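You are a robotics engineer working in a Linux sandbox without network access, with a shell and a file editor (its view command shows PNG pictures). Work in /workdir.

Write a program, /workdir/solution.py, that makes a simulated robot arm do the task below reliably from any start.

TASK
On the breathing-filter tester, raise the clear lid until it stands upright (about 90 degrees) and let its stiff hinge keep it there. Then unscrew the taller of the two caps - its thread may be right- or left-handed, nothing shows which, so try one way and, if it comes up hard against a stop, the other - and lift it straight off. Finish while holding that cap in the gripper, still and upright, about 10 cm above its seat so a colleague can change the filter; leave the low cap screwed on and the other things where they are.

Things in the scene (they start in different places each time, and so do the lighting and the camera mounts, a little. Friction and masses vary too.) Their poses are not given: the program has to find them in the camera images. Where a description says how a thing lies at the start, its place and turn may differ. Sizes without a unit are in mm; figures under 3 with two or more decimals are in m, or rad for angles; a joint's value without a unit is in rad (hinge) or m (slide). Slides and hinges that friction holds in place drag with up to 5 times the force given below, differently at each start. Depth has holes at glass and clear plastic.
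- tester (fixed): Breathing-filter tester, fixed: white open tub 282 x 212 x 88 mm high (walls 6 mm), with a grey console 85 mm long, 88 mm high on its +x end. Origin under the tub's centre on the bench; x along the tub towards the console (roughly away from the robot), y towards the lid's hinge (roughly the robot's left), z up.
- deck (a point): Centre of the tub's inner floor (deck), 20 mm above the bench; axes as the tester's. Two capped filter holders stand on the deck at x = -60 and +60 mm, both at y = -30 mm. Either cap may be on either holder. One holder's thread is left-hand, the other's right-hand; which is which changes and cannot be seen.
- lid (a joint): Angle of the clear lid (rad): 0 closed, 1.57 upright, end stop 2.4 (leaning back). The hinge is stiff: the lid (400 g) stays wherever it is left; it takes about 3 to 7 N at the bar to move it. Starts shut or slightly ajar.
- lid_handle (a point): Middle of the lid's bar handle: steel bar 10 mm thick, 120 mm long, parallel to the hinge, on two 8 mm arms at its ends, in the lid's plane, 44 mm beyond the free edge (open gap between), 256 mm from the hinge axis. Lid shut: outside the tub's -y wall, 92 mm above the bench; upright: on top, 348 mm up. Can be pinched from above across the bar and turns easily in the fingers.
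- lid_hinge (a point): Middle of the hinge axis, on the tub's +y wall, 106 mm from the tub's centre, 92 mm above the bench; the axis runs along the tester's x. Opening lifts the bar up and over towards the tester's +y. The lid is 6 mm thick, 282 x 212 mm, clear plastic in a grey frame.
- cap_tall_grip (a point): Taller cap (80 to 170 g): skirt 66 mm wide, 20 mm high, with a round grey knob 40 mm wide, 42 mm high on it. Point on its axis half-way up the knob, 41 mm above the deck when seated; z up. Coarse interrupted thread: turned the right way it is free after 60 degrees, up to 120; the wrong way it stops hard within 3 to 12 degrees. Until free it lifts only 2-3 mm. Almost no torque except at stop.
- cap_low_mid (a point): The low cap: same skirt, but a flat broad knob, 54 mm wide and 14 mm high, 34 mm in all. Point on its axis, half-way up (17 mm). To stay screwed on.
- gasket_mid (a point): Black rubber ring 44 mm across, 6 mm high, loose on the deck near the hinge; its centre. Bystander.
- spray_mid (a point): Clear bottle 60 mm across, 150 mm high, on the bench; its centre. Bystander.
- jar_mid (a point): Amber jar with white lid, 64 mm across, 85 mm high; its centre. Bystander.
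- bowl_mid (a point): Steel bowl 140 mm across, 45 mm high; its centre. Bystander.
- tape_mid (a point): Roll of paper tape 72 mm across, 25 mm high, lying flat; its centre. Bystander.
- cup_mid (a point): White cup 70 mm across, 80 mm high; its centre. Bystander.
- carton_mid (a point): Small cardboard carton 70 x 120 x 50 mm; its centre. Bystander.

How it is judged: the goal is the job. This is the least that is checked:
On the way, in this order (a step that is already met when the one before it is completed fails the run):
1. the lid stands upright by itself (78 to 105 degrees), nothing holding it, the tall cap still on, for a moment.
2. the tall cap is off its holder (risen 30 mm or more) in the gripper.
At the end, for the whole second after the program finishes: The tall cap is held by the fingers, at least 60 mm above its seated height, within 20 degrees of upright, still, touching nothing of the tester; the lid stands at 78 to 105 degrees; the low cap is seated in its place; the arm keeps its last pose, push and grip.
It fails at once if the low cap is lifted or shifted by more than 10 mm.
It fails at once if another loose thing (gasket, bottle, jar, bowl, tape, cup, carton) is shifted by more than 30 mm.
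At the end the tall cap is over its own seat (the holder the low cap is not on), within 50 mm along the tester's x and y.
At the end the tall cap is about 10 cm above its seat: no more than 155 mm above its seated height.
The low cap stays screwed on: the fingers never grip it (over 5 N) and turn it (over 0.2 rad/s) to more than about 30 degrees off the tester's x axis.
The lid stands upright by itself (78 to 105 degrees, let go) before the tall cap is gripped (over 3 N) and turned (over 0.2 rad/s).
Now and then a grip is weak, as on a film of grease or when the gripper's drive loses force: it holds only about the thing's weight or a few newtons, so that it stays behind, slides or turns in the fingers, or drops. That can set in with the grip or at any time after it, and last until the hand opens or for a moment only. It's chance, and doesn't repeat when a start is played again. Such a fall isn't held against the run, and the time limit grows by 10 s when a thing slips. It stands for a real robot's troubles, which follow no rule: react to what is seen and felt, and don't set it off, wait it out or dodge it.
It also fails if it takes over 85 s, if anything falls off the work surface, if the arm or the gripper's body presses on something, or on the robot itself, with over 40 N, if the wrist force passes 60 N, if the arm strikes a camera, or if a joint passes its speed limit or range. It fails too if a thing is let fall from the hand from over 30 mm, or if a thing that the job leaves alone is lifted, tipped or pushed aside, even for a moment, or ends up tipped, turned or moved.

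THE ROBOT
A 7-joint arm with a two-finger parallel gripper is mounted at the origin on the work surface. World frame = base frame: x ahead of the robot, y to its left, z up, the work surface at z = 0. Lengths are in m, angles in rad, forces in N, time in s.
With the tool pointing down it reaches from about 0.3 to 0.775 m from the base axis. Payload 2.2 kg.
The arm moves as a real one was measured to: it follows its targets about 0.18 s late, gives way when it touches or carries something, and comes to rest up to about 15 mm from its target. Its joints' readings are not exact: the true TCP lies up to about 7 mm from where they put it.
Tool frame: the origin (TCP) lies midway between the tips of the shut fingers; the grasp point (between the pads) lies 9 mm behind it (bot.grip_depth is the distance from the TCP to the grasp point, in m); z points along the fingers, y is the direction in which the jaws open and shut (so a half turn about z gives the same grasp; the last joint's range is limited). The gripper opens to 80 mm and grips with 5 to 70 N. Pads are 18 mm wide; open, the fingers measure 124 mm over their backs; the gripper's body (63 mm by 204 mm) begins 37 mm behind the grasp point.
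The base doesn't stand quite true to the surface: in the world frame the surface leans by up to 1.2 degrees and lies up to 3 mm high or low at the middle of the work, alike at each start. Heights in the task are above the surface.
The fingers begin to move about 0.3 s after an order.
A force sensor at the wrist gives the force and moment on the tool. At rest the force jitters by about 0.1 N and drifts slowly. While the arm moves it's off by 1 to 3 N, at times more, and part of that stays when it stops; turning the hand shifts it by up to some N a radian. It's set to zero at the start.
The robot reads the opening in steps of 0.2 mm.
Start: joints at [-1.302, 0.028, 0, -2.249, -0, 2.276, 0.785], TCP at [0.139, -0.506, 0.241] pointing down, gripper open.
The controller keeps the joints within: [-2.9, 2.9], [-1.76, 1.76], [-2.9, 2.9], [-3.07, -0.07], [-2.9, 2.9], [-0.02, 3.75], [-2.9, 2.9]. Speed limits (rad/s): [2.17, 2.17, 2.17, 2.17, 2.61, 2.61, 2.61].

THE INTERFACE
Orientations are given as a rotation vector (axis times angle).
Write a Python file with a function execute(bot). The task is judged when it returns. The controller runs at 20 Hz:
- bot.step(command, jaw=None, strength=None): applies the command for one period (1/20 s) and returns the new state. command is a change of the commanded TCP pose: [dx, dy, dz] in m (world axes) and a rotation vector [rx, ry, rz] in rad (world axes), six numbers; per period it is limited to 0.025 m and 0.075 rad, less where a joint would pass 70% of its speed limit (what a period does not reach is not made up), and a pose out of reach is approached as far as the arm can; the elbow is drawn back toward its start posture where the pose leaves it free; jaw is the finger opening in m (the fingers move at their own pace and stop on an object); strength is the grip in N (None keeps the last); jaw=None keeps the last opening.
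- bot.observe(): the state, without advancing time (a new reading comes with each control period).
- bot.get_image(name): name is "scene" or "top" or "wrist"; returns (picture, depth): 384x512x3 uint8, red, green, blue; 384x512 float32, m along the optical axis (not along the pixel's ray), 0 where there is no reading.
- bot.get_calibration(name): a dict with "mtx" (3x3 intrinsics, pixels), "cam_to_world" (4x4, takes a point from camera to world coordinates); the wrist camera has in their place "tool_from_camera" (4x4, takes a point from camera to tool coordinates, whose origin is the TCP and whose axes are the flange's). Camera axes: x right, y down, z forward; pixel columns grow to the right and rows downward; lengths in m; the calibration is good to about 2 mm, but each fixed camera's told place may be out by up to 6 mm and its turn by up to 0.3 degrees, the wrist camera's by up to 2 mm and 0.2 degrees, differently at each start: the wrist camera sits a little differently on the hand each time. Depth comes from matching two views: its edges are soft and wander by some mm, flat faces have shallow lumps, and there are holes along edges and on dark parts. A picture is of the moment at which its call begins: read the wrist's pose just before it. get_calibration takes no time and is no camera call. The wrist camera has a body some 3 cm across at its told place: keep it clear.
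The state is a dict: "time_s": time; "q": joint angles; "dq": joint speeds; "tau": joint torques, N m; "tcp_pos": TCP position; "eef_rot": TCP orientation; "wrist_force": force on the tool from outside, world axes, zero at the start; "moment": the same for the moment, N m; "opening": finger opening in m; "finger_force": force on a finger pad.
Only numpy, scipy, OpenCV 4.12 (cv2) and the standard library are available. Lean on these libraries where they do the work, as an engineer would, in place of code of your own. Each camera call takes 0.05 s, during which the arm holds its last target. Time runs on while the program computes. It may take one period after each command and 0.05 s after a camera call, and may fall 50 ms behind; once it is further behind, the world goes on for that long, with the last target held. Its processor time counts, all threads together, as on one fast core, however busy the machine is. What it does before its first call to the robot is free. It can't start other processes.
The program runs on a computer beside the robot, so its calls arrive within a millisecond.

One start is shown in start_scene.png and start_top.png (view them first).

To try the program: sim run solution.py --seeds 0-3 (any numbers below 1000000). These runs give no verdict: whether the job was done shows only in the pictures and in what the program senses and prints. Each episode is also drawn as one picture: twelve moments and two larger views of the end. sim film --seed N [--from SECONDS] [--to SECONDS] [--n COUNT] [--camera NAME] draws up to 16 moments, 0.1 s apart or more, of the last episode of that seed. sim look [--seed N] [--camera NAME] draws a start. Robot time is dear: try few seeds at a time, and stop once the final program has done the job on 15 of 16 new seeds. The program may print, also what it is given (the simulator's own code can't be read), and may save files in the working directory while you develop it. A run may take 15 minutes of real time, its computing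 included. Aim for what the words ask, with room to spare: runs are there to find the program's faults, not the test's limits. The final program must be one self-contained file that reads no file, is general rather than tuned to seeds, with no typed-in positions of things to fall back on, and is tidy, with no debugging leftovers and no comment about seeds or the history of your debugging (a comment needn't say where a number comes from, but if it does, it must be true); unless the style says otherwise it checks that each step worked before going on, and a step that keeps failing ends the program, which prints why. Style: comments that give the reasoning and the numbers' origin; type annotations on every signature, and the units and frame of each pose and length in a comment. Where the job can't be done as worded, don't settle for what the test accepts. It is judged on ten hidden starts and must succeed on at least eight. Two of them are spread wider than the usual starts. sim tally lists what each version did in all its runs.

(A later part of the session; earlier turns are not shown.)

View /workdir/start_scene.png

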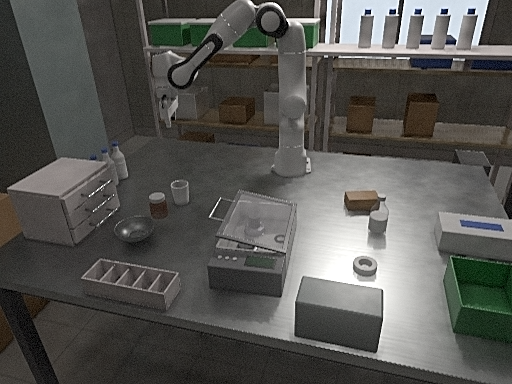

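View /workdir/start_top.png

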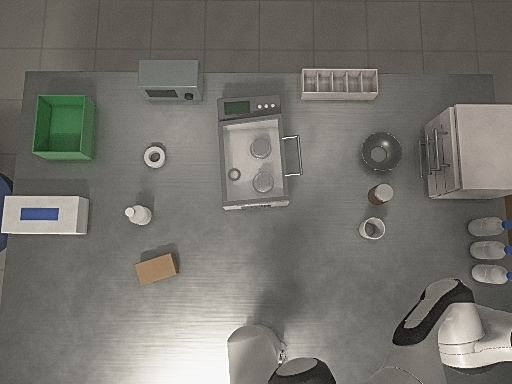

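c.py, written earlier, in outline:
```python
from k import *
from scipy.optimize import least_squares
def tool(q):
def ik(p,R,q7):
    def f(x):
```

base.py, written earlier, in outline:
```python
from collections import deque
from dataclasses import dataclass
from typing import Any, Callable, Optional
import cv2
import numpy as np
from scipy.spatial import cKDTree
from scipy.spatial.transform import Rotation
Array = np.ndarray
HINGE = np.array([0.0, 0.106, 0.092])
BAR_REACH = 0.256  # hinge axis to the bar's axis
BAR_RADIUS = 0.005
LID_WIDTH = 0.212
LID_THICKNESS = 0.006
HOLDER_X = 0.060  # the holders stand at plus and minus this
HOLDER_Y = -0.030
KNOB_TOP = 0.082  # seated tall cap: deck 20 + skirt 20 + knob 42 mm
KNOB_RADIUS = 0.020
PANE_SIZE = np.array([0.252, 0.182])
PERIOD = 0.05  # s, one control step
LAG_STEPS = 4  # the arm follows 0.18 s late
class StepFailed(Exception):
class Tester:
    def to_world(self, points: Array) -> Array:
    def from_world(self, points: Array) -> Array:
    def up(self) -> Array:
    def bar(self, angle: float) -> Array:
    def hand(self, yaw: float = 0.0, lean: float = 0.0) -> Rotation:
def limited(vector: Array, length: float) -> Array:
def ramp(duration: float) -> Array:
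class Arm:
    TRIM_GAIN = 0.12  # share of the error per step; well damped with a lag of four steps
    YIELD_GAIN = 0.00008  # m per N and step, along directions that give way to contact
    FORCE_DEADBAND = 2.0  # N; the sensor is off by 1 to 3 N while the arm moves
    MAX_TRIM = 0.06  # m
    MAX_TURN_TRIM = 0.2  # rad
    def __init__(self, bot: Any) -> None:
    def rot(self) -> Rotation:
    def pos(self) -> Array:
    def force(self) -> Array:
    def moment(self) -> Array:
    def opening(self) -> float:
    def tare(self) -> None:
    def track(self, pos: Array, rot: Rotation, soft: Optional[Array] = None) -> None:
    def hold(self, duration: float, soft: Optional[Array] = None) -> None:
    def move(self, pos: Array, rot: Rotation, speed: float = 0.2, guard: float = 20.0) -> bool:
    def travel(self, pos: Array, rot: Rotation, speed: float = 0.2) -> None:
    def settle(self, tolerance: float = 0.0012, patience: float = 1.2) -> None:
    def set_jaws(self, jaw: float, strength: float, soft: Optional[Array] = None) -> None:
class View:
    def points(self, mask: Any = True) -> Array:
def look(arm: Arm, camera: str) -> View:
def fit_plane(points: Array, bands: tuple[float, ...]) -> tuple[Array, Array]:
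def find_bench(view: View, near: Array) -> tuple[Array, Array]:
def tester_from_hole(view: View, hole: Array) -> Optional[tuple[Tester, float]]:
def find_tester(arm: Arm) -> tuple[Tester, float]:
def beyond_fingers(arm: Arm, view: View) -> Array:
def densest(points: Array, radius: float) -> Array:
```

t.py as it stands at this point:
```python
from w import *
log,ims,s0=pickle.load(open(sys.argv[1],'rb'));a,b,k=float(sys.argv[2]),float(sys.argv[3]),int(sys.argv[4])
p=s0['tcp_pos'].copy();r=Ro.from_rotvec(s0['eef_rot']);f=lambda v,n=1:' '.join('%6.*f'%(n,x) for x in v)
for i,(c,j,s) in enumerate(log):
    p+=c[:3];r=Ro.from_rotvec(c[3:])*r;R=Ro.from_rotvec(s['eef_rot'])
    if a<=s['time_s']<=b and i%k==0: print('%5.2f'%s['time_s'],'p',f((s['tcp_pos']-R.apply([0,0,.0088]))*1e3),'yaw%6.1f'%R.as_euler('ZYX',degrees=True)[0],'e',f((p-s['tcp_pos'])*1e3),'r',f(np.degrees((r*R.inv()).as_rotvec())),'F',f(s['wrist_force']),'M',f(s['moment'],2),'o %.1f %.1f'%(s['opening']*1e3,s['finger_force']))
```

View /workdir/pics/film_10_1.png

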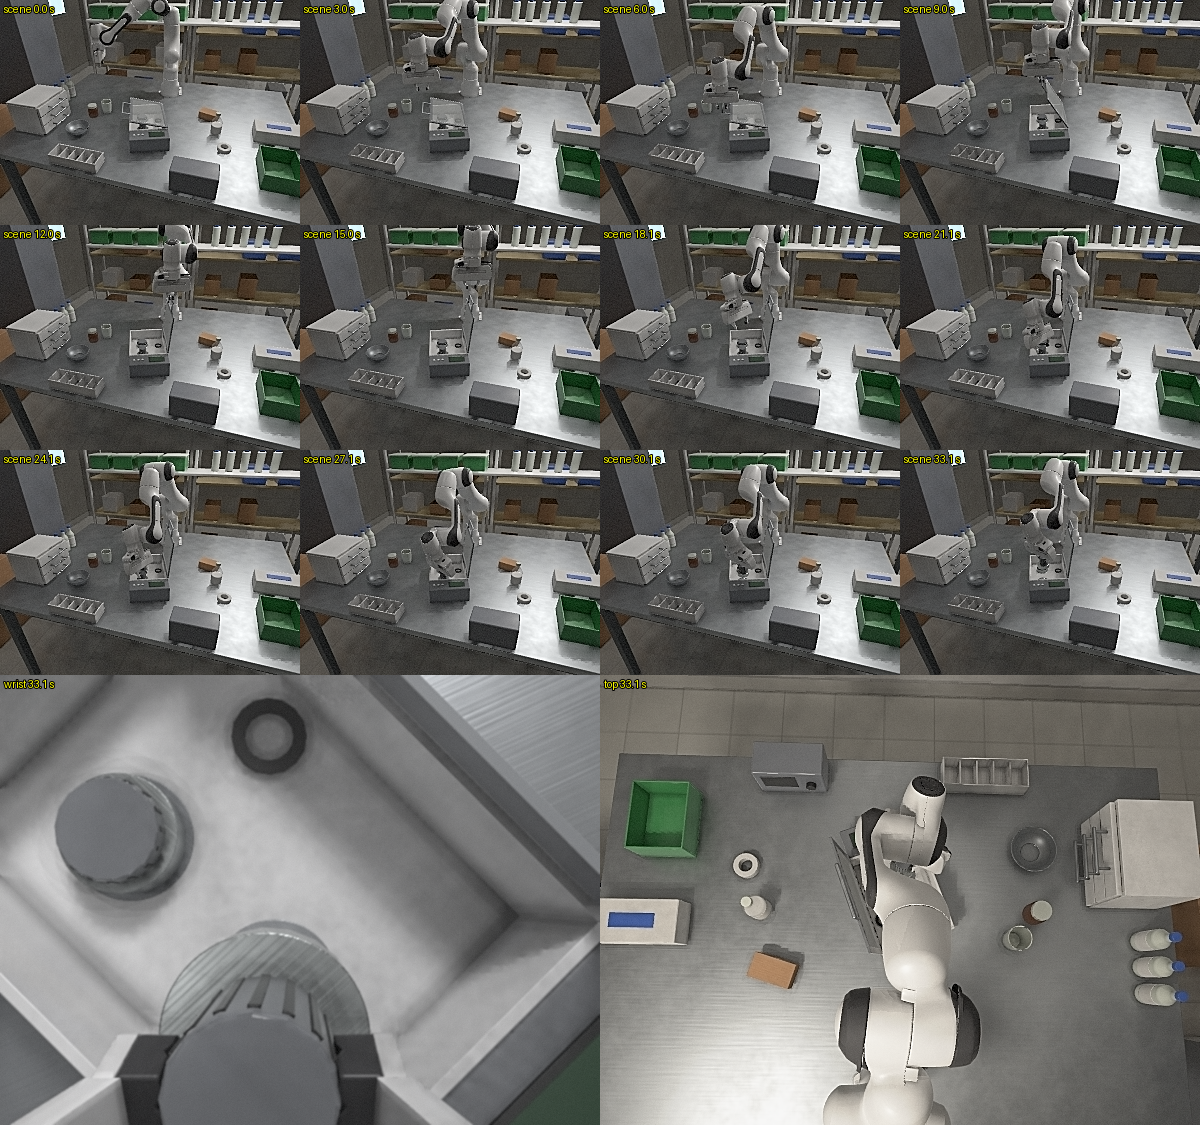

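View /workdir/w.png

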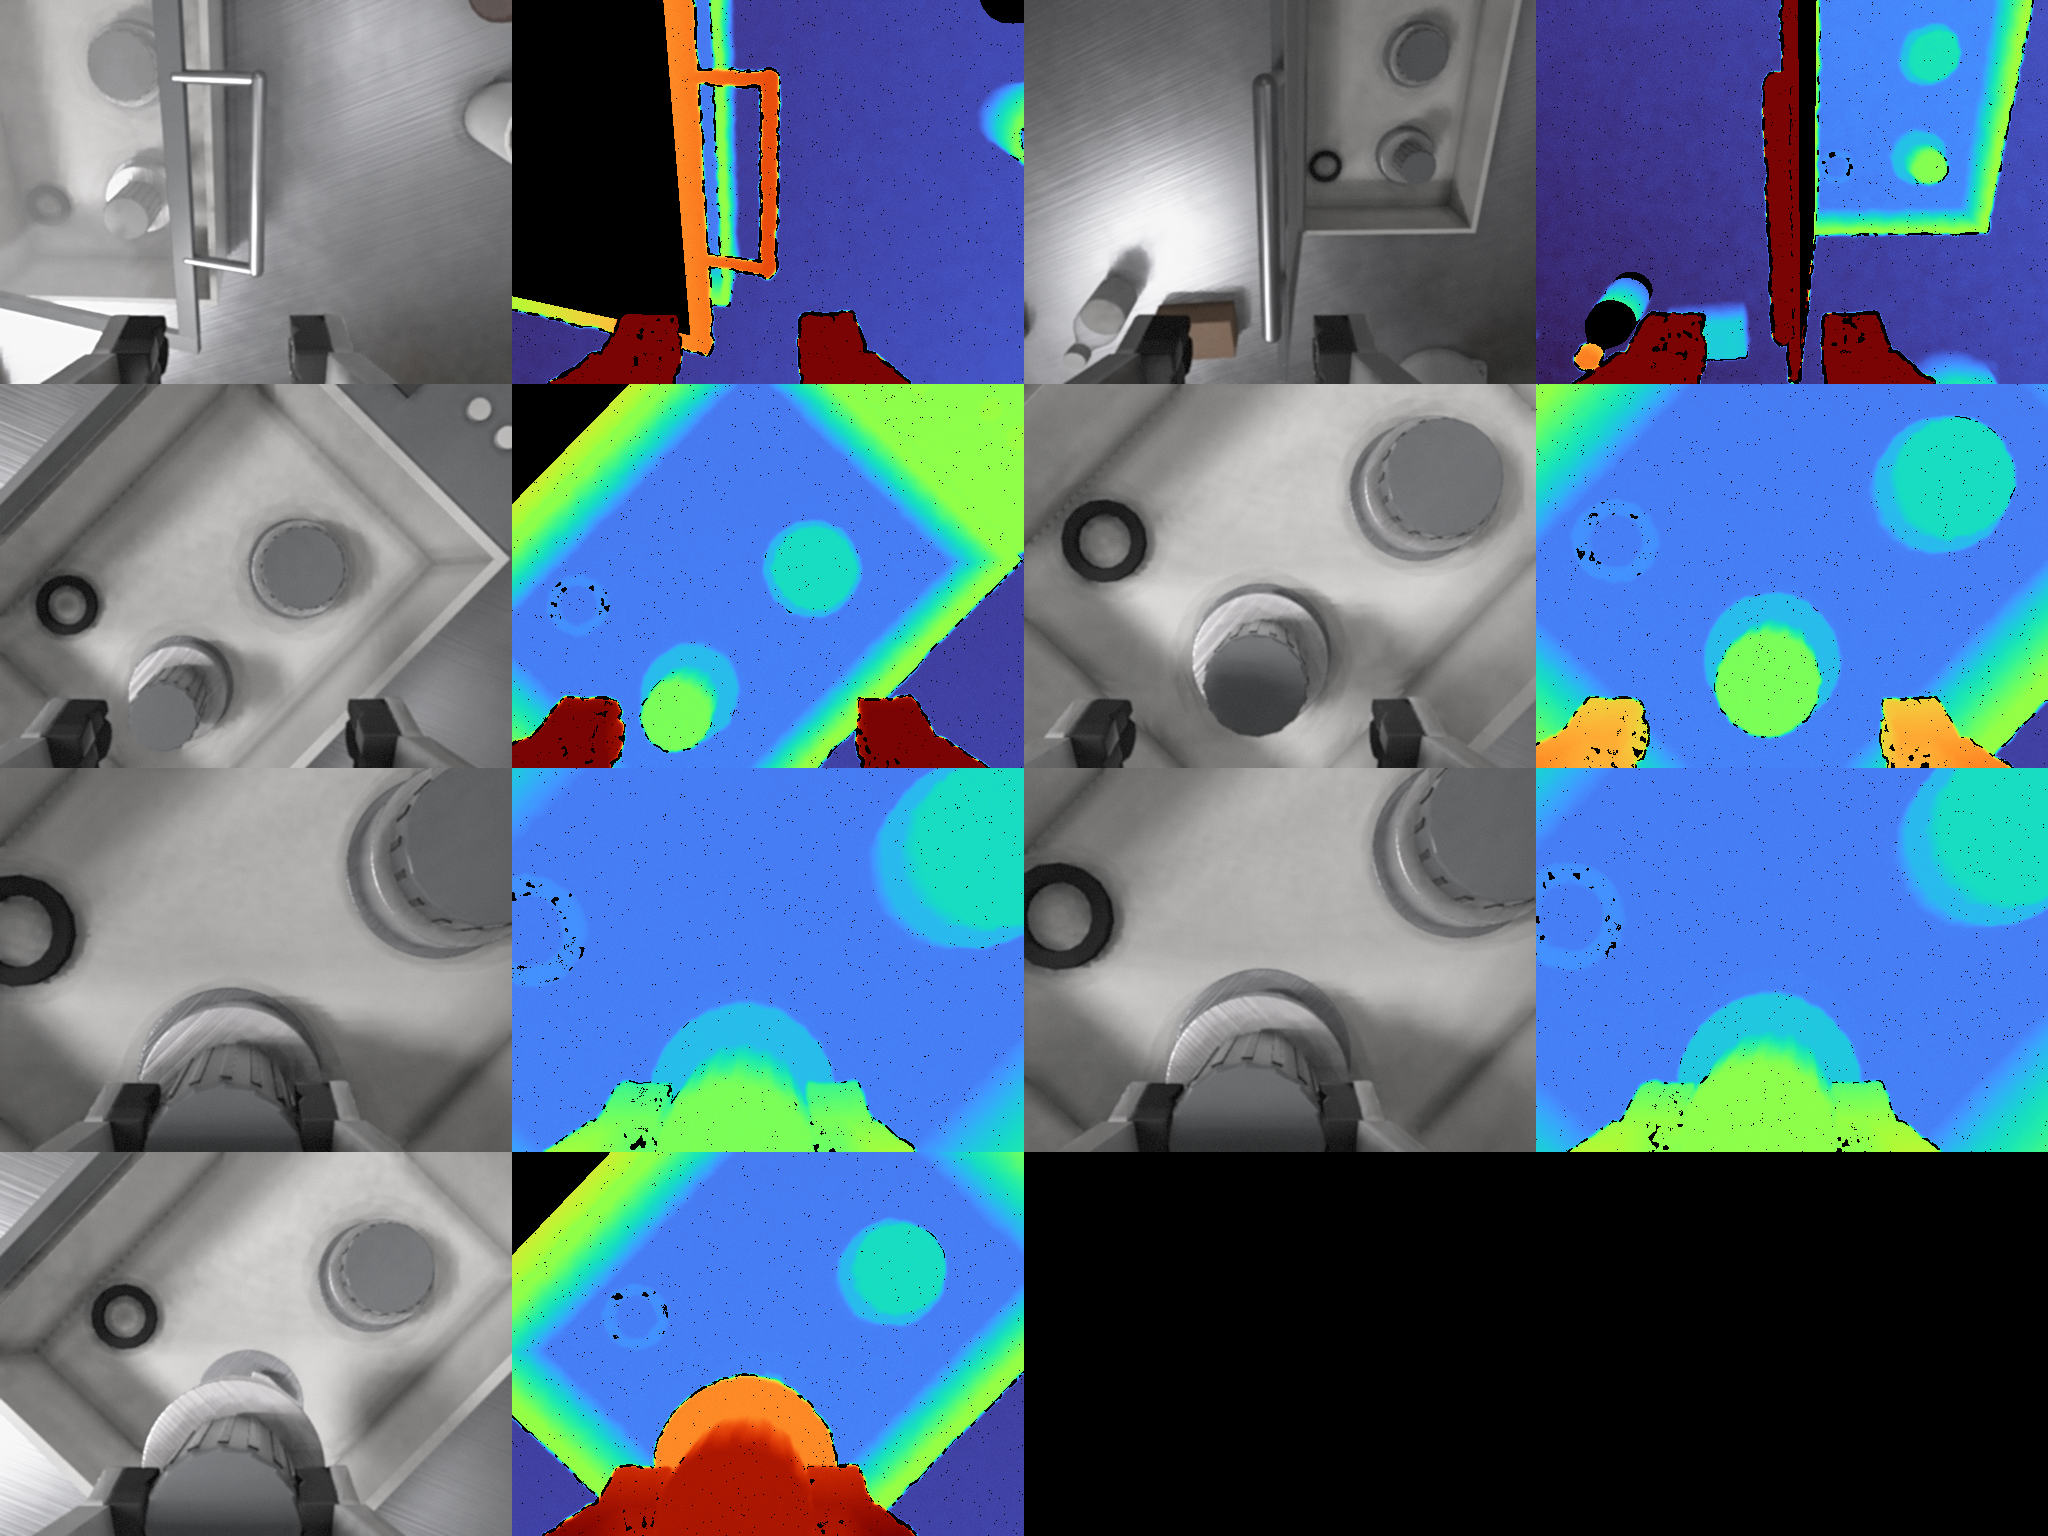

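```bash
cd /workdir; cat > a.py <<'E'
from c import *
from base import Tester,HINGE
out=[]
for f,o,e in (('data/r88754592.pk',[.48624,-.06647,.0004],[-22.577,.294,-1.057]),('data/r88747373.pk',[.50991,-.0361,.0009],[20.619,.842,-.8115])):
    log,ims,s0=pickle.load(open(f,'rb'));T=Tester(np.array(o),Ro.from_euler('ZYX',e,degrees=True))
    t=np.array([s['time_s'] for _,_,s in log]);dq=np.array([s['dq'] for _,_,s in log]);q=np.array([s['q'] for _,_,s in log])
    print('dq',abs(dq).max(0).round(2),t[abs(dq).argmax(0)]);print(np.c_[t,q][t>13][::20].round(2))
    print('clear',min((round(clear(s['q'],T.origin,np.radians(e[0]),np.radians(96)),3),s['time_s']) for _,_,s in log[330:]))
    print([ (s['time_s'].__round__(1),float(round(Ro.from_rotvec(s['eef_rot']).inv().apply(s['moment'])[2],2))) for _,_,s in log[::4] if s['finger_force']>20 and s['opening']>.03])
    for n,s,C,(im,d) in ims[:2]:
        P=T.from_world(cloud(d,C['mtx'],camT(s,C))[d>0]);P=P[abs(P[:,0])<.03]
        c=P[(abs(np.linalg.norm((P-HINGE)[:,1:],axis=1)-.256)<.02)&(P[:,2]>.08)];c=np.median(c,0)
        I=np.zeros((600,900,3),np.uint8);I[::50]=I[:,::50]=60;u=((P[:,1]-c[1])*5000+200).astype(int);v=(100-(P[:,2]-c[2])*5000).astype(int);m=(u>=0)&(u<900)&(v>=0)&(v<600);I[v[m],u[m]]=255;out.append(I);print(c)
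cv2.imwrite('w.png',np.vstack([np.hstack(out[:2]),np.hstack(out[2:])]))
E
python3 a.py; python3 t.py data/r88747373.pk 5 8 4
```

View /workdir/w.png

```text
dq [0.52 0.64 0.53 0.74 1.61 0.84 1.7 ] [ 1.15 16.   14.95 14.75 18.05 15.85 14.9 ]
[[ 1.305e+01  4.000e-02 -3.000e-02  9.000e-02 -1.850e+00 -1.000e-02
   1.810e+00  1.310e+00]
 [ 1.405e+01  6.000e-02 -3.000e-02  6.000e-02 -1.860e+00 -1.000e-02
   1.810e+00  1.310e+00]
 [ 1.510e+01  4.000e-02 -3.500e-01 -2.300e-01 -2.310e+00  5.000e-02
   2.210e+00  2.800e-01]
 [ 1.610e+01  1.000e-01 -1.500e-01 -3.000e-01 -2.620e+00  3.900e-01
   2.730e+00 -1.600e-01]
 [ 1.710e+01  9.000e-02 -5.000e-02 -2.700e-01 -2.610e+00  4.900e-01
   2.820e+00 -2.400e-01]
 [ 1.815e+01  8.000e-02  1.000e-02 -1.600e-01 -2.690e+00  8.900e-01
   2.920e+00 -5.200e-01]
 [ 1.915e+01  5.000e-02  5.000e-02 -9.000e-02 -2.700e+00  1.040e+00
   2.990e+00 -6.700e-01]
 [ 2.020e+01 -2.000e-02  1.300e-01  1.000e-02 -2.660e+00  1.290e+00
   3.020e+00 -8.800e-01]
 [ 2.120e+01 -6.000e-02  2.600e-01  5.000e-02 -2.570e+00  1.500e+00
   3.040e+00 -1.110e+00]
 [ 2.220e+01 -6.000e-02  2.600e-01  5.000e-02 -2.570e+00  1.500e+00
   3.040e+00 -1.110e+00]
 [ 2.335e+01 -6.000e-02  2.600e-01  5.000e-02 -2.570e+00  1.480e+00
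   3.030e+00 -1.110e+00]
 [ 2.435e+01 -9.000e-02  2.400e-01  6.000e-02 -2.580e+00  1.400e+00
   2.990e+00 -1.100e+00]
 [ 2.535e+01 -9.000e-02  2.400e-01  8.000e-02 -2.580e+00  1.490e+00
   3.040e+00 -1.100e+00]
 [ 2.635e+01 -1.700e-01  2.100e-01  1.000e-02 -2.580e+00  8.500e-01
   2.710e+00 -1.400e+00]
 [ 2.735e+01 -2.300e-01  2.600e-01  1.000e-02 -2.460e+00  4.200e-01
   2.460e+00 -1.780e+00]
 [ 2.835e+01 -2.600e-01  2.700e-01  4.000e-02 -2.450e+00  4.200e-01
   2.460e+00 -1.770e+00]
 [ 2.935e+01 -2.700e-01  2.700e-01  6.000e-02 -2.450e+00  4.200e-01
   2.470e+00 -1.750e+00]
 [ 3.035e+01 -2.900e-01  2.700e-01  7.000e-02 -2.450e+00  4.000e-01
   2.470e+00 -1.730e+00]
 [ 3.135e+01 -3.000e-01  2.700e-01  8.000e-02 -2.450e+00  3.900e-01
   2.460e+00 -1.730e+00]
 [ 3.235e+01 -3.200e-01  2.600e-01  1.000e-01 -2.480e+00  5.000e-01
   2.520e+00 -1.630e+00]
 [ 3.335e+01 -3.200e-01  2.300e-01  1.500e-01 -2.570e+00  8.200e-01
   2.730e+00 -1.360e+00]
 [ 3.435e+01 -3.100e-01  2.200e-01  2.300e-01 -2.610e+00  1.200e+00
   2.970e+00 -1.120e+00]
 [ 3.535e+01 -2.700e-01  2.200e-01  2.500e-01 -2.610e+00  1.410e+00
   3.070e+00 -1.030e+00]
 [ 3.650e+01 -2.300e-01  2.200e-01  2.200e-01 -2.610e+00  1.400e+00
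   3.070e+00 -1.010e+00]
 [ 3.750e+01 -1.900e-01  1.400e-01  1.700e-01 -2.650e+00  1.170e+00
   3.030e+00 -7.900e-01]
 [ 3.850e+01 -1.800e-01 -1.300e-01  9.000e-02 -2.760e+00  6.700e-01
   2.880e+00 -3.200e-01]]
clear (np.float64(0.019), 36.85)
[(22.7, 0.01), (23.1, 0.0), (23.2, 0.04), (23.4, -0.0), (23.6, 0.02), (23.9, 0.64), (24.1, 1.06), (24.2, 0.05), (24.4, 0.02), (29.2, -0.03), (29.4, -0.04), (29.6, -0.03), (29.9, -0.03), (30.1, -0.01), (30.2, -0.01), (30.4, -0.04), (30.6, -0.05), (30.9, -0.04), (31.1, -0.06), (31.2, -0.03), (31.4, -0.03), (31.6, -0.03), (31.9, -0.0), (32.0, -0.01), (32.2, -0.05), (32.5, -0.04), (32.6, -0.05), (32.9, -0.01), (33.0, -0.0), (33.2, -0.02), (33.5, -0.0), (33.6, 0.01), (33.9, 0.0), (34.0, -0.01), (34.2, -0.01), (34.5, -0.01), (34.6, -0.01), (34.9, -0.01), (35.0, -0.02), (35.2, -0.01), (35.5, -0.02), (35.8, -0.02), (36.0, -0.03), (36.2, -0.02), (36.4, -0.02), (36.6, -0.01), (36.8, 0.04), (37.0, -0.02), (37.2, -0.01), (37.4, -0.03), (37.6, -0.02), (37.8, -0.02), (38.0, -0.02), (38.2, -0.0), (38.4, -0.02), (38.6, -0.0), (38.8, -0.01), (39.0, -0.03), (39.2, -0.01), (39.4, -0.02)]
[ 0.00068785 -0.13935252  0.13704424]
[ 0.00213949 -0.14204075  0.15938655]
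dq [0.5  0.72 0.58 0.52 0.53 0.71 1.77] [ 1.25 18.8  15.45  1.9  15.65 16.55 15.65]
[[ 1.305e+01  1.300e-01 -2.300e-01  8.000e-02 -2.250e+00  1.000e-02
   2.010e+00  6.200e-01]
 [ 1.405e+01  1.500e-01 -2.600e-01  6.000e-02 -2.120e+00  1.000e-02
   1.850e+00  6.300e-01]
 [ 1.510e+01  1.600e-01 -2.600e-01  3.000e-02 -2.110e+00 -1.000e-02
   1.850e+00  5.900e-01]
 [ 1.610e+01  1.200e-01 -1.500e-01 -3.300e-01 -2.100e+00  2.900e-01
   2.020e+00 -6.800e-01]
 [ 1.710e+01  5.000e-02  1.200e-01 -2.300e-01 -2.320e+00  5.500e-01
   2.440e+00 -9.600e-01]
 [ 1.810e+01 -3.000e-02  1.000e-01 -1.500e-01 -2.330e+00  5.500e-01
   2.440e+00 -9.600e-01]
 [ 1.915e+01 -8.000e-02  3.500e-01 -2.000e-02 -2.210e+00  5.900e-01
   2.570e+00 -9.600e-01]
 [ 2.015e+01 -1.600e-01  3.600e-01  5.000e-02 -2.180e+00  6.000e-01
   2.580e+00 -9.600e-01]
 [ 2.120e+01 -2.100e-01  4.800e-01  1.200e-01 -2.150e+00  5.800e-01
   2.670e+00 -9.800e-01]
 [ 2.220e+01 -2.600e-01  5.000e-01  1.700e-01 -2.140e+00  5.600e-01
   2.680e+00 -9.800e-01]
 [ 2.320e+01 -2.800e-01  5.000e-01  1.800e-01 -2.140e+00  5.300e-01
   2.680e+00 -9.500e-01]
 [ 2.435e+01 -3.200e-01  5.000e-01  2.200e-01 -2.140e+00  4.600e-01
   2.660e+00 -9.700e-01]
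 [ 2.535e+01 -3.700e-01  5.400e-01  2.500e-01 -2.030e+00  2.800e-01
   2.430e+00 -1.340e+00]
 [ 2.635e+01 -3.600e-01  6.000e-01  2.500e-01 -1.890e+00  8.000e-02
   2.210e+00 -1.730e+00]
 [ 2.735e+01 -2.800e-01  6.300e-01  2.000e-01 -1.830e+00 -2.000e-02
   2.110e+00 -1.990e+00]
 [ 2.850e+01 -2.300e-01  6.300e-01  1.500e-01 -1.820e+00 -1.000e-02
   2.100e+00 -2.020e+00]
 [ 2.950e+01 -2.100e-01  5.900e-01  1.300e-01 -1.800e+00  3.000e-02
   2.050e+00 -2.030e+00]
 [ 3.050e+01 -1.900e-01  4.800e-01  1.100e-01 -1.800e+00  5.000e-02
   1.940e+00 -2.030e+00]
 [ 3.150e+01 -1.800e-01  4.500e-01  1.000e-01 -1.800e+00  6.000e-02
   1.920e+00 -2.040e+00]]
clear (np.float64(0.019), 18.95)
[(23.3, -0.03), (23.6, -0.03), (23.9, -0.02), (24.1, -0.03), (24.2, -0.03), (24.4, -0.01), (24.6, -0.03), (24.9, -0.01), (25.1, -0.01), (25.2, -0.01), (25.4, -0.01), (25.6, -0.01), (25.9, -0.0), (26.1, 0.0), (26.2, 0.01), (26.4, 0.0), (26.6, 0.02), (26.9, 0.01), (27.1, 0.04), (27.2, 0.02), (27.4, 0.02), (27.6, 0.01), (27.9, -0.02), (28.2, -0.01), (28.4, 0.0), (28.6, 0.01), (28.8, 0.02), (29.0, 0.02), (29.2, 0.02), (29.4, 0.01), (29.6, 0.02), (29.8, 0.01), (30.0, 0.01), (30.2, 0.04), (30.4, 0.01), (30.6, 0.02), (30.8, 0.03), (31.0, 0.03), (31.2, 0.03), (31.4, 0.02), (31.6, 0.03)]
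[ 0.00080086 -0.13402793  0.11628164]
[ 0.00265461 -0.14176257  0.15829633]
 5.15 p  561.6 -167.0  156.6 yaw  20.6 e   -2.5   -0.8   -2.9 r   -0.7   -0.1   -0.5 F    0.3    1.3    0.5 M   0.02  -0.00   0.03 o 36.0 0.0
 5.35 p  561.5 -167.3  156.4 yaw  20.6 e   -2.4   -0.2   -2.7 r   -0.4   -0.2   -0.4 F    0.2    1.4    0.2 M   0.05   0.00   0.02 o 36.0 0.0
 5.55 p  561.4 -167.4  156.4 yaw  20.6 e   -2.4    0.3   -2.5 r   -0.1   -0.3   -0.4 F    0.3    1.5    0.4 M   0.03  -0.01   0.02 o 36.0 0.0
 5.75 p  561.4 -167.6  156.3 yaw  20.6 e   -2.3    0.9   -2.2 r    0.2   -0.3   -0.4 F    0.2    1.8    0.2 M   0.04  -0.00   0.04 o 36.0 0.0
 5.95 p  561.3 -167.7  156.2 yaw  20.6 e   -2.2    1.2   -2.2 r    0.6   -0.4   -0.4 F   -0.0    1.6    0.0 M   0.05   0.01   0.02 o 36.0 0.0
 6.15 p  561.2 -168.0  156.2 yaw  20.5 e   -2.1    1.5   -2.1 r    0.9   -0.5   -0.3 F    0.2    1.6    0.2 M   0.05  -0.00   0.02 o 33.7 0.0
 6.35 p  561.2 -167.9  156.1 yaw  20.1 e   -2.1    1.3   -2.1 r    1.0   -0.5    0.2 F   -0.1    1.4   -0.1 M   0.04   0.00   0.03 o 15.3 0.0
 6.55 p  560.6 -165.8  155.1 yaw  20.0 e   -1.6   -0.8   -0.9 r    0.8   -0.6    0.6 F   -0.6    2.4    0.7 M   0.23   0.18   0.20 o 8.9 70.0
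 6.75 p  560.6 -165.8  155.1 yaw  20.1 e   -1.7   -0.4    0.9 r    0.9   -0.7    0.7 F   -0.6    2.3    1.2 M   0.20   0.21   0.16 o 8.9 70.0
 6.95 p  560.6 -165.7  155.1 yaw  20.3 e   -2.3    1.4    7.5 r    0.8   -0.8    0.8 F   -0.1    1.7   -0.4 M   0.02   0.07   0.11 o 8.9 70.0
 7.15 p  560.7 -165.7  155.3 yaw  20.3 e   -3.5    4.9   19.3 r    0.8   -0.8    0.9 F    1.4    0.3   -5.3 M  -0.28  -0.25   0.09 o 8.9 70.0
 7.35 p  560.5 -164.7  159.4 yaw  20.4 e   -5.3    9.5   30.5 r    0.9   -0.9    0.9 F   -2.5   -0.6   -6.3 M  -0.40   0.31   0.07 o 8.9 70.0
 7.55 p  559.1 -161.1  173.2 yaw  20.7 e   -6.8   13.5   34.8 r    1.1   -0.9    0.7 F   -2.2   -1.3   -7.9 M  -0.84   0.18  -0.02 o 8.9 70.0
 7.75 p  556.9 -155.2  191.1 yaw  21.0 e   -8.6   17.8   36.6 r    1.3   -0.8    0.3 F   -2.0   -1.9   -7.3 M  -0.90   0.06  -0.15 o 8.9 70.0
 7.95 p  553.7 -146.7  211.5 yaw  21.3 e  -10.5   22.3   36.7 r    1.3   -0.7   -0.3 F    0.3   -0.3   -7.8 M  -1.03  -0.08  -0.22 o 8.9 70.1
```

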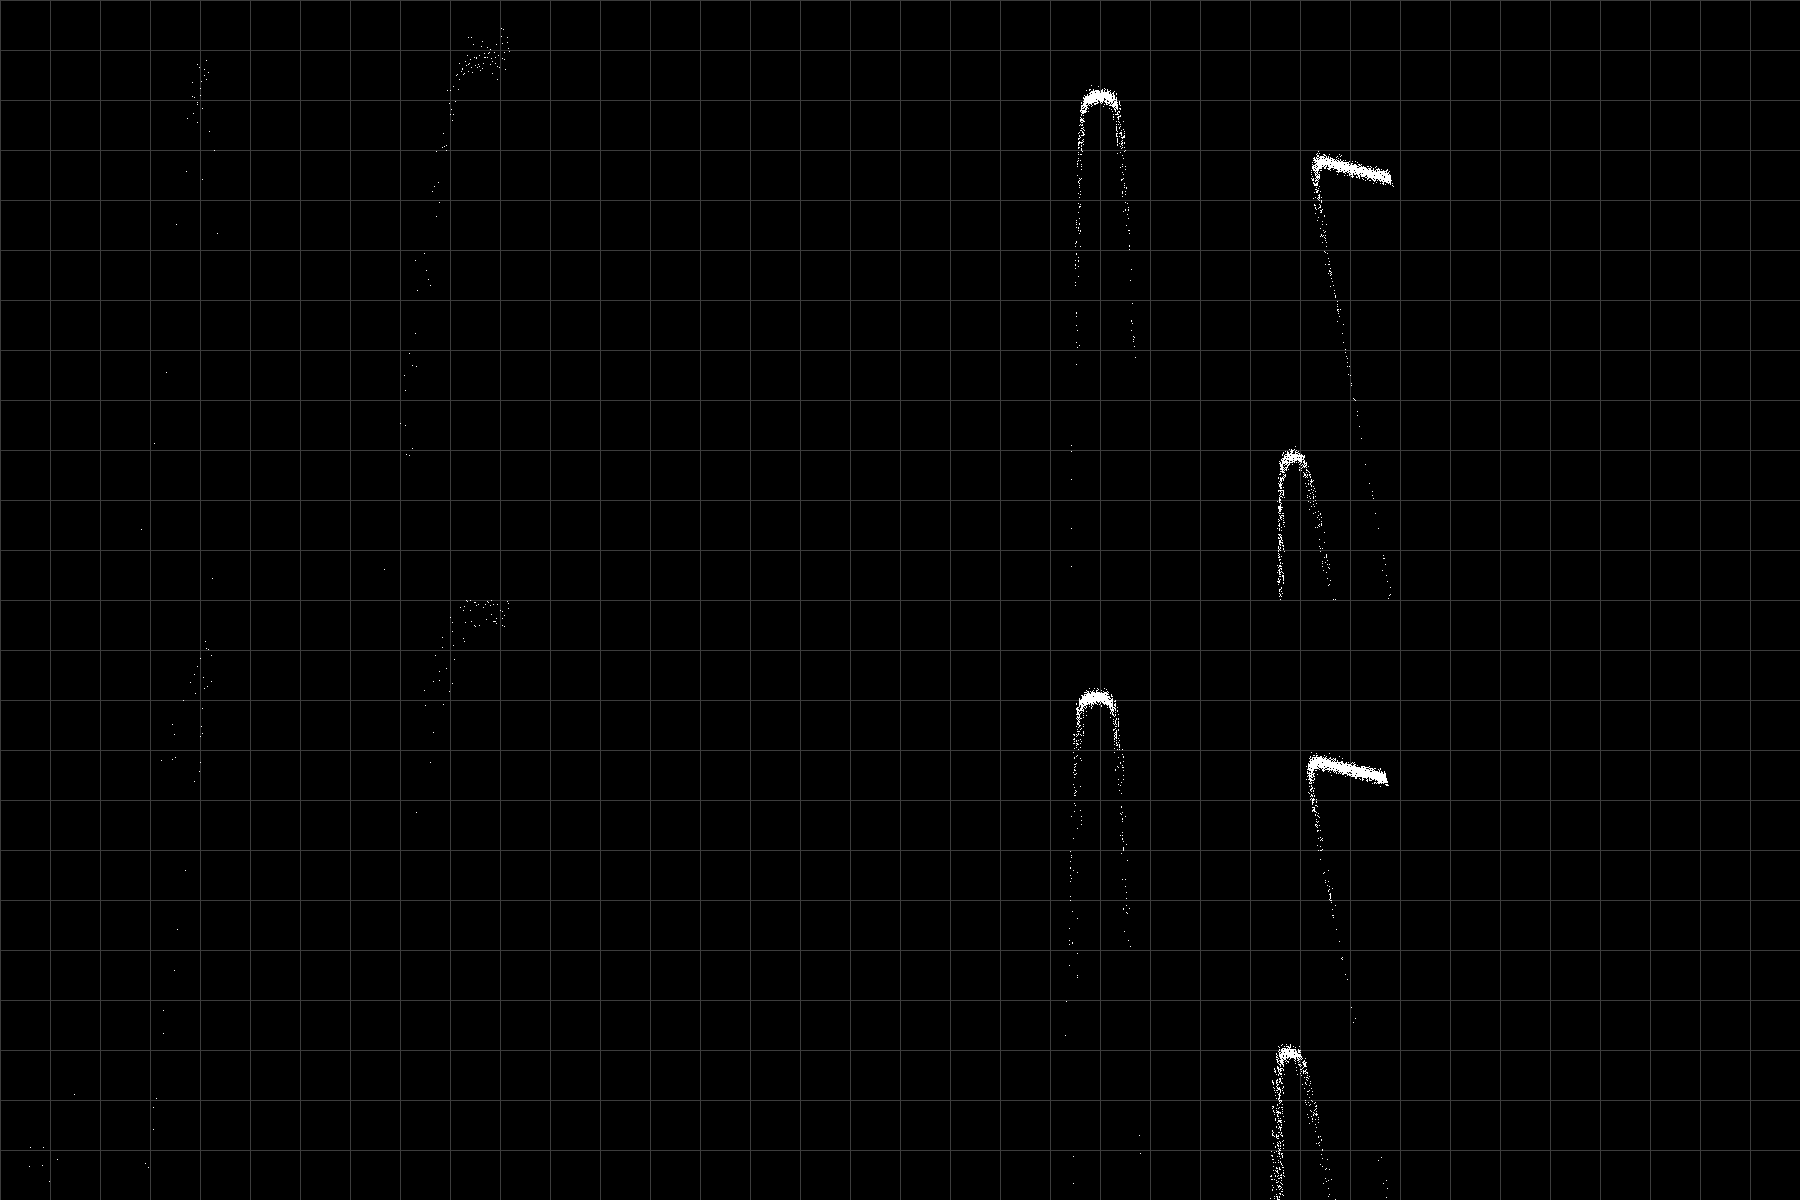

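```bash
cd /workdir; cat > c2.py <<'E'
from c import *
from multiprocessing import Pool
def job(a):
    dl,r,cx,lean,mid=a
    yaw=np.radians(dl);Z=Ro.from_euler('z',yaw);o=np.array([r,0,0])-Z.apply([cx,-.03,0]);c=[];Q=[]
    lid=np.interp(dl,[0,35],[93,98])
    for psi in (-45,0,45):
        R=(Z*Ro.from_euler('ZYX',[90+mid+psi,-lean,180],degrees=True)).as_matrix()
        for z in (.07,.12):
            q=ik(o+Z.apply([cx,-.03,z])+R[:,2]*.009,R,.785-np.radians(90+mid+psi+dl));c.append(clear(q,o,yaw,np.radians(lid)));Q.append(q)
    Q=np.array(Q);return '%3d/%.1f/%.1f'%(min(c)*1000,Q[:,5].max(),Q[:,6].min())
if __name__=='__main__':
  with Pool(4) as p:
    for dl,leans in((-35,(0,8)),(-20,(0,8,14)),(-10,(10,15,20)),(0,(15,20)),(15,(20,23)),(30,(20,23)),(45,(20,23))):
      for lean in leans:
        for r,cx in((.39,-.06),(.52,-.06),(.64,.06)):
            print(dl,lean,r,p.map(job,[(dl,r,cx,lean,m) for m in(-20,-10,0,10,20)]))
E
OMP_NUM_THREADS=1 python3 c2.py
```

```text
-35 0 0.39 [' 31/2.9/-0.6', ' 35/2.9/-0.8', ' 33/2.9/-1.0', ' 32/2.9/-1.1', ' 31/2.9/-1.3']
-35 0 0.52 [' 31/2.7/-0.6', ' 35/2.7/-0.8', ' 33/2.7/-1.0', ' 32/2.7/-1.1', ' 31/2.7/-1.3']
-35 0 0.64 [' 31/2.5/-0.6', ' 35/2.5/-0.8', ' 33/2.5/-1.0', ' 32/2.5/-1.1', ' 31/2.5/-1.3']
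-35 8 0.39 [' 35/3.1/-1.1', ' 42/3.1/-1.2', ' 43/3.1/-1.4', ' 42/3.1/-1.5', ' 35/3.0/-1.6']
-35 8 0.52 [' 35/2.9/-0.9', ' 42/2.9/-1.1', ' 45/2.9/-1.2', ' 42/2.9/-1.4', ' 35/2.9/-1.5']
-35 8 0.64 [' 35/2.7/-0.8', ' 42/2.7/-1.0', ' 45/2.7/-1.1', ' 42/2.7/-1.3', ' 35/2.7/-1.5']
-20 0 0.39 [' 31/2.9/-0.9', ' 35/2.9/-1.0', ' 33/2.9/-1.2', ' 32/2.9/-1.4', ' 31/2.9/-1.6']
-20 0 0.52 [' 31/2.7/-0.9', ' 35/2.7/-1.0', ' 33/2.7/-1.2', ' 32/2.7/-1.4', ' 31/2.7/-1.6']
-20 0 0.64 [' 31/2.5/-0.9', ' 35/2.5/-1.0', ' 33/2.5/-1.2', ' 32/2.5/-1.4', ' 31/2.5/-1.6']
-20 8 0.39 [' 19/3.1/-1.3', ' 21/3.1/-1.4', ' 17/3.1/-1.6', ' 16/3.0/-1.7', ' 17/3.0/-1.8']
-20 8 0.52 [' 35/2.9/-1.2', ' 41/2.9/-1.3', ' 40/2.9/-1.5', ' 39/2.9/-1.6', ' 35/2.8/-1.7']
-20 8 0.64 [' 35/2.7/-1.1', ' 42/2.7/-1.2', ' 45/2.7/-1.4', ' 42/2.7/-1.5', ' 35/2.6/-1.7']
-20 14 0.39 [' 21/3.3/-1.5', ' 26/3.3/-1.6', ' 30/3.3/-1.7', ' 13/3.0/-1.8', ' 19/3.0/-1.9']
-20 14 0.52 [' 37/3.1/-1.3', ' 37/3.0/-1.4', ' 30/3.0/-1.6', ' 31/2.9/-1.7', ' 35/2.9/-1.8']
-20 14 0.64 [' 37/2.9/-1.2', ' 46/2.9/-1.3', ' 48/2.8/-1.5', ' 46/2.8/-1.6', ' 37/2.7/-1.7']
-10 10 0.39 [' -9/3.1/-1.5', ' -5/3.1/-1.6', '  0/3.0/-1.7', '  4/3.0/-1.8', '  8/3.0/-2.0']
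-10 10 0.52 [' 24/3.0/-1.4', ' 22/2.9/-1.5', ' 20/2.9/-1.6', ' 21/2.9/-1.8', ' 23/2.8/-1.9']
-10 10 0.64 [' 28/2.8/-1.3', ' 28/2.7/-1.4', ' 30/2.7/-1.6', ' 31/2.7/-1.7', ' 30/2.6/-1.9']
-10 15 0.39 ['  9/3.3/-1.6', ' 13/3.3/-1.7', ' 11/3.0/-1.8', ' 17/3.0/-1.9', ' 21/2.9/-2.0']
-10 15 0.52 ['  8/3.1/-1.5', '  8/3.0/-1.6', ' 14/2.9/-1.7', ' 21/2.9/-1.8', ' 28/2.8/-1.9']
-10 15 0.64 [' 25/2.9/-1.4', ' 25/2.8/-1.5', ' 29/2.8/-1.6', ' 34/2.7/-1.8', ' 35/2.7/-1.9']
-10 20 0.39 [' 40/3.5/-1.7', ' 25/3.5/-1.8', ' 35/3.4/-1.9', ' 36/2.9/-2.0', ' 30/2.9/-2.0']
-10 20 0.52 [' 15/3.3/-1.6', ' 12/3.0/-1.7', ' 23/3.0/-1.8', ' 32/2.9/-1.9', ' 36/2.8/-2.0']
-10 20 0.64 [' 15/3.0/-1.4', ' 21/2.9/-1.5', ' 30/2.8/-1.7', ' 39/2.8/-1.8', ' 40/2.7/-1.9']
0 15 0.39 ['  1/3.3/-1.7', '  9/3.0/-1.8', ' 13/3.0/-1.9', ' 18/2.9/-2.0', ' 18/2.9/-2.1']
0 15 0.52 [' -6/3.0/-1.6', '  2/2.9/-1.7', ' 10/2.9/-1.8', ' 17/2.8/-1.9', ' 21/2.8/-2.1']
0 15 0.64 ['  6/2.8/-1.5', ' 11/2.8/-1.6', ' 18/2.7/-1.8', ' 24/2.7/-1.9', ' 24/2.6/-2.0']
0 20 0.39 [' 14/3.5/-1.8', ' 24/3.4/-1.9', ' 32/2.9/-2.0', ' 30/2.9/-2.0', ' 24/2.8/-2.1']
0 20 0.52 ['  3/3.0/-1.7', ' 15/3.0/-1.8', ' 24/2.9/-1.9', ' 33/2.8/-2.0', ' 27/2.7/-2.1']
0 20 0.64 ['  3/2.9/-1.5', ' 14/2.8/-1.7', ' 24/2.8/-1.8', ' 34/2.7/-1.9', ' 31/2.6/-2.0']
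15 20 0.39 [' 26/3.0/-1.9', ' 34/2.9/-2.0', ' 37/2.8/-2.1', ' 30/2.8/-2.2', ' 23/2.7/-2.3']
15 20 0.52 [' 19/2.9/-1.8', ' 28/2.8/-1.9', ' 36/2.8/-2.0', ' 33/2.7/-2.1', ' 24/2.6/-2.2']
15 20 0.64 ['  7/2.8/-1.7', ' 19/2.7/-1.8', ' 30/2.6/-2.0', ' 35/2.5/-2.1', ' 25/2.5/-2.2']
15 23 0.39 [' 42/2.9/-1.9', ' 49/2.9/-2.0', ' 46/2.8/-2.1', ' 37/2.7/-2.2', ' 28/2.7/-2.3']
15 23 0.52 [' 31/2.9/-1.8', ' 42/2.8/-1.9', ' 48/2.7/-2.0', ' 39/2.7/-2.1', ' 29/2.6/-2.3']
15 23 0.64 [' 15/2.8/-1.7', ' 28/2.7/-1.9', ' 40/2.6/-2.0', ' 42/2.5/-2.1', ' 31/2.4/-2.2']
30 20 0.39 [' 43/2.9/-2.0', ' 48/2.8/-2.1', ' 41/2.8/-2.2', ' 33/2.7/-2.3', ' 24/2.6/-2.4']
30 20 0.52 [' 33/2.8/-2.0', ' 43/2.7/-2.1', ' 42/2.7/-2.2', ' 33/2.6/-2.3', ' 23/2.5/-2.4']
30 20 0.64 [' 20/2.7/-1.9', ' 32/2.6/-2.0', ' 35/2.5/-2.2', ' 25/2.4/-2.3', ' 15/2.3/-2.4']
30 23 0.39 [' 44/2.8/-2.1', ' 54/2.8/-2.1', ' 49/2.7/-2.2', ' 39/2.6/-2.3', ' 29/2.6/-2.4']
30 23 0.52 [' 44/2.8/-2.0', ' 54/2.7/-2.1', ' 50/2.6/-2.2', ' 40/2.5/-2.3', ' 28/2.5/-2.4']
30 23 0.64 [' 30/2.7/-1.9', ' 42/2.6/-2.0', ' 41/2.5/-2.2', ' 30/2.4/-2.3', ' 18/2.3/-2.4']
45 20 0.39 [' 43/2.8/-2.2', ' 50/2.7/-2.3', ' 41/2.7/-2.4', ' 31/2.6/-2.5', ' 21/2.6/-2.6']
45 20 0.52 [' 43/2.7/-2.1', ' 47/2.6/-2.2', ' 38/2.5/-2.4', ' 27/2.5/-2.5', ' 17/2.4/-2.6']
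45 20 0.64 [' 33/2.5/-2.1', ' 27/2.5/-2.2', ' 18/2.4/-2.4', '  8/2.3/-2.5', ' -2/2.2/-2.6']
45 23 0.39 [' 44/2.7/-2.2', ' 54/2.7/-2.3', ' 49/2.6/-2.4', ' 38/2.6/-2.5', ' 26/2.5/-2.5']
45 23 0.52 [' 44/2.7/-2.1', ' 54/2.6/-2.3', ' 45/2.5/-2.4', ' 33/2.4/-2.5', ' 21/2.4/-2.6']
45 23 0.64 [' 37/2.5/-2.1', ' 31/2.4/-2.2', ' 23/2.3/-2.4', ' 12/2.3/-2.5', '  0/2.2/-2.6']
```

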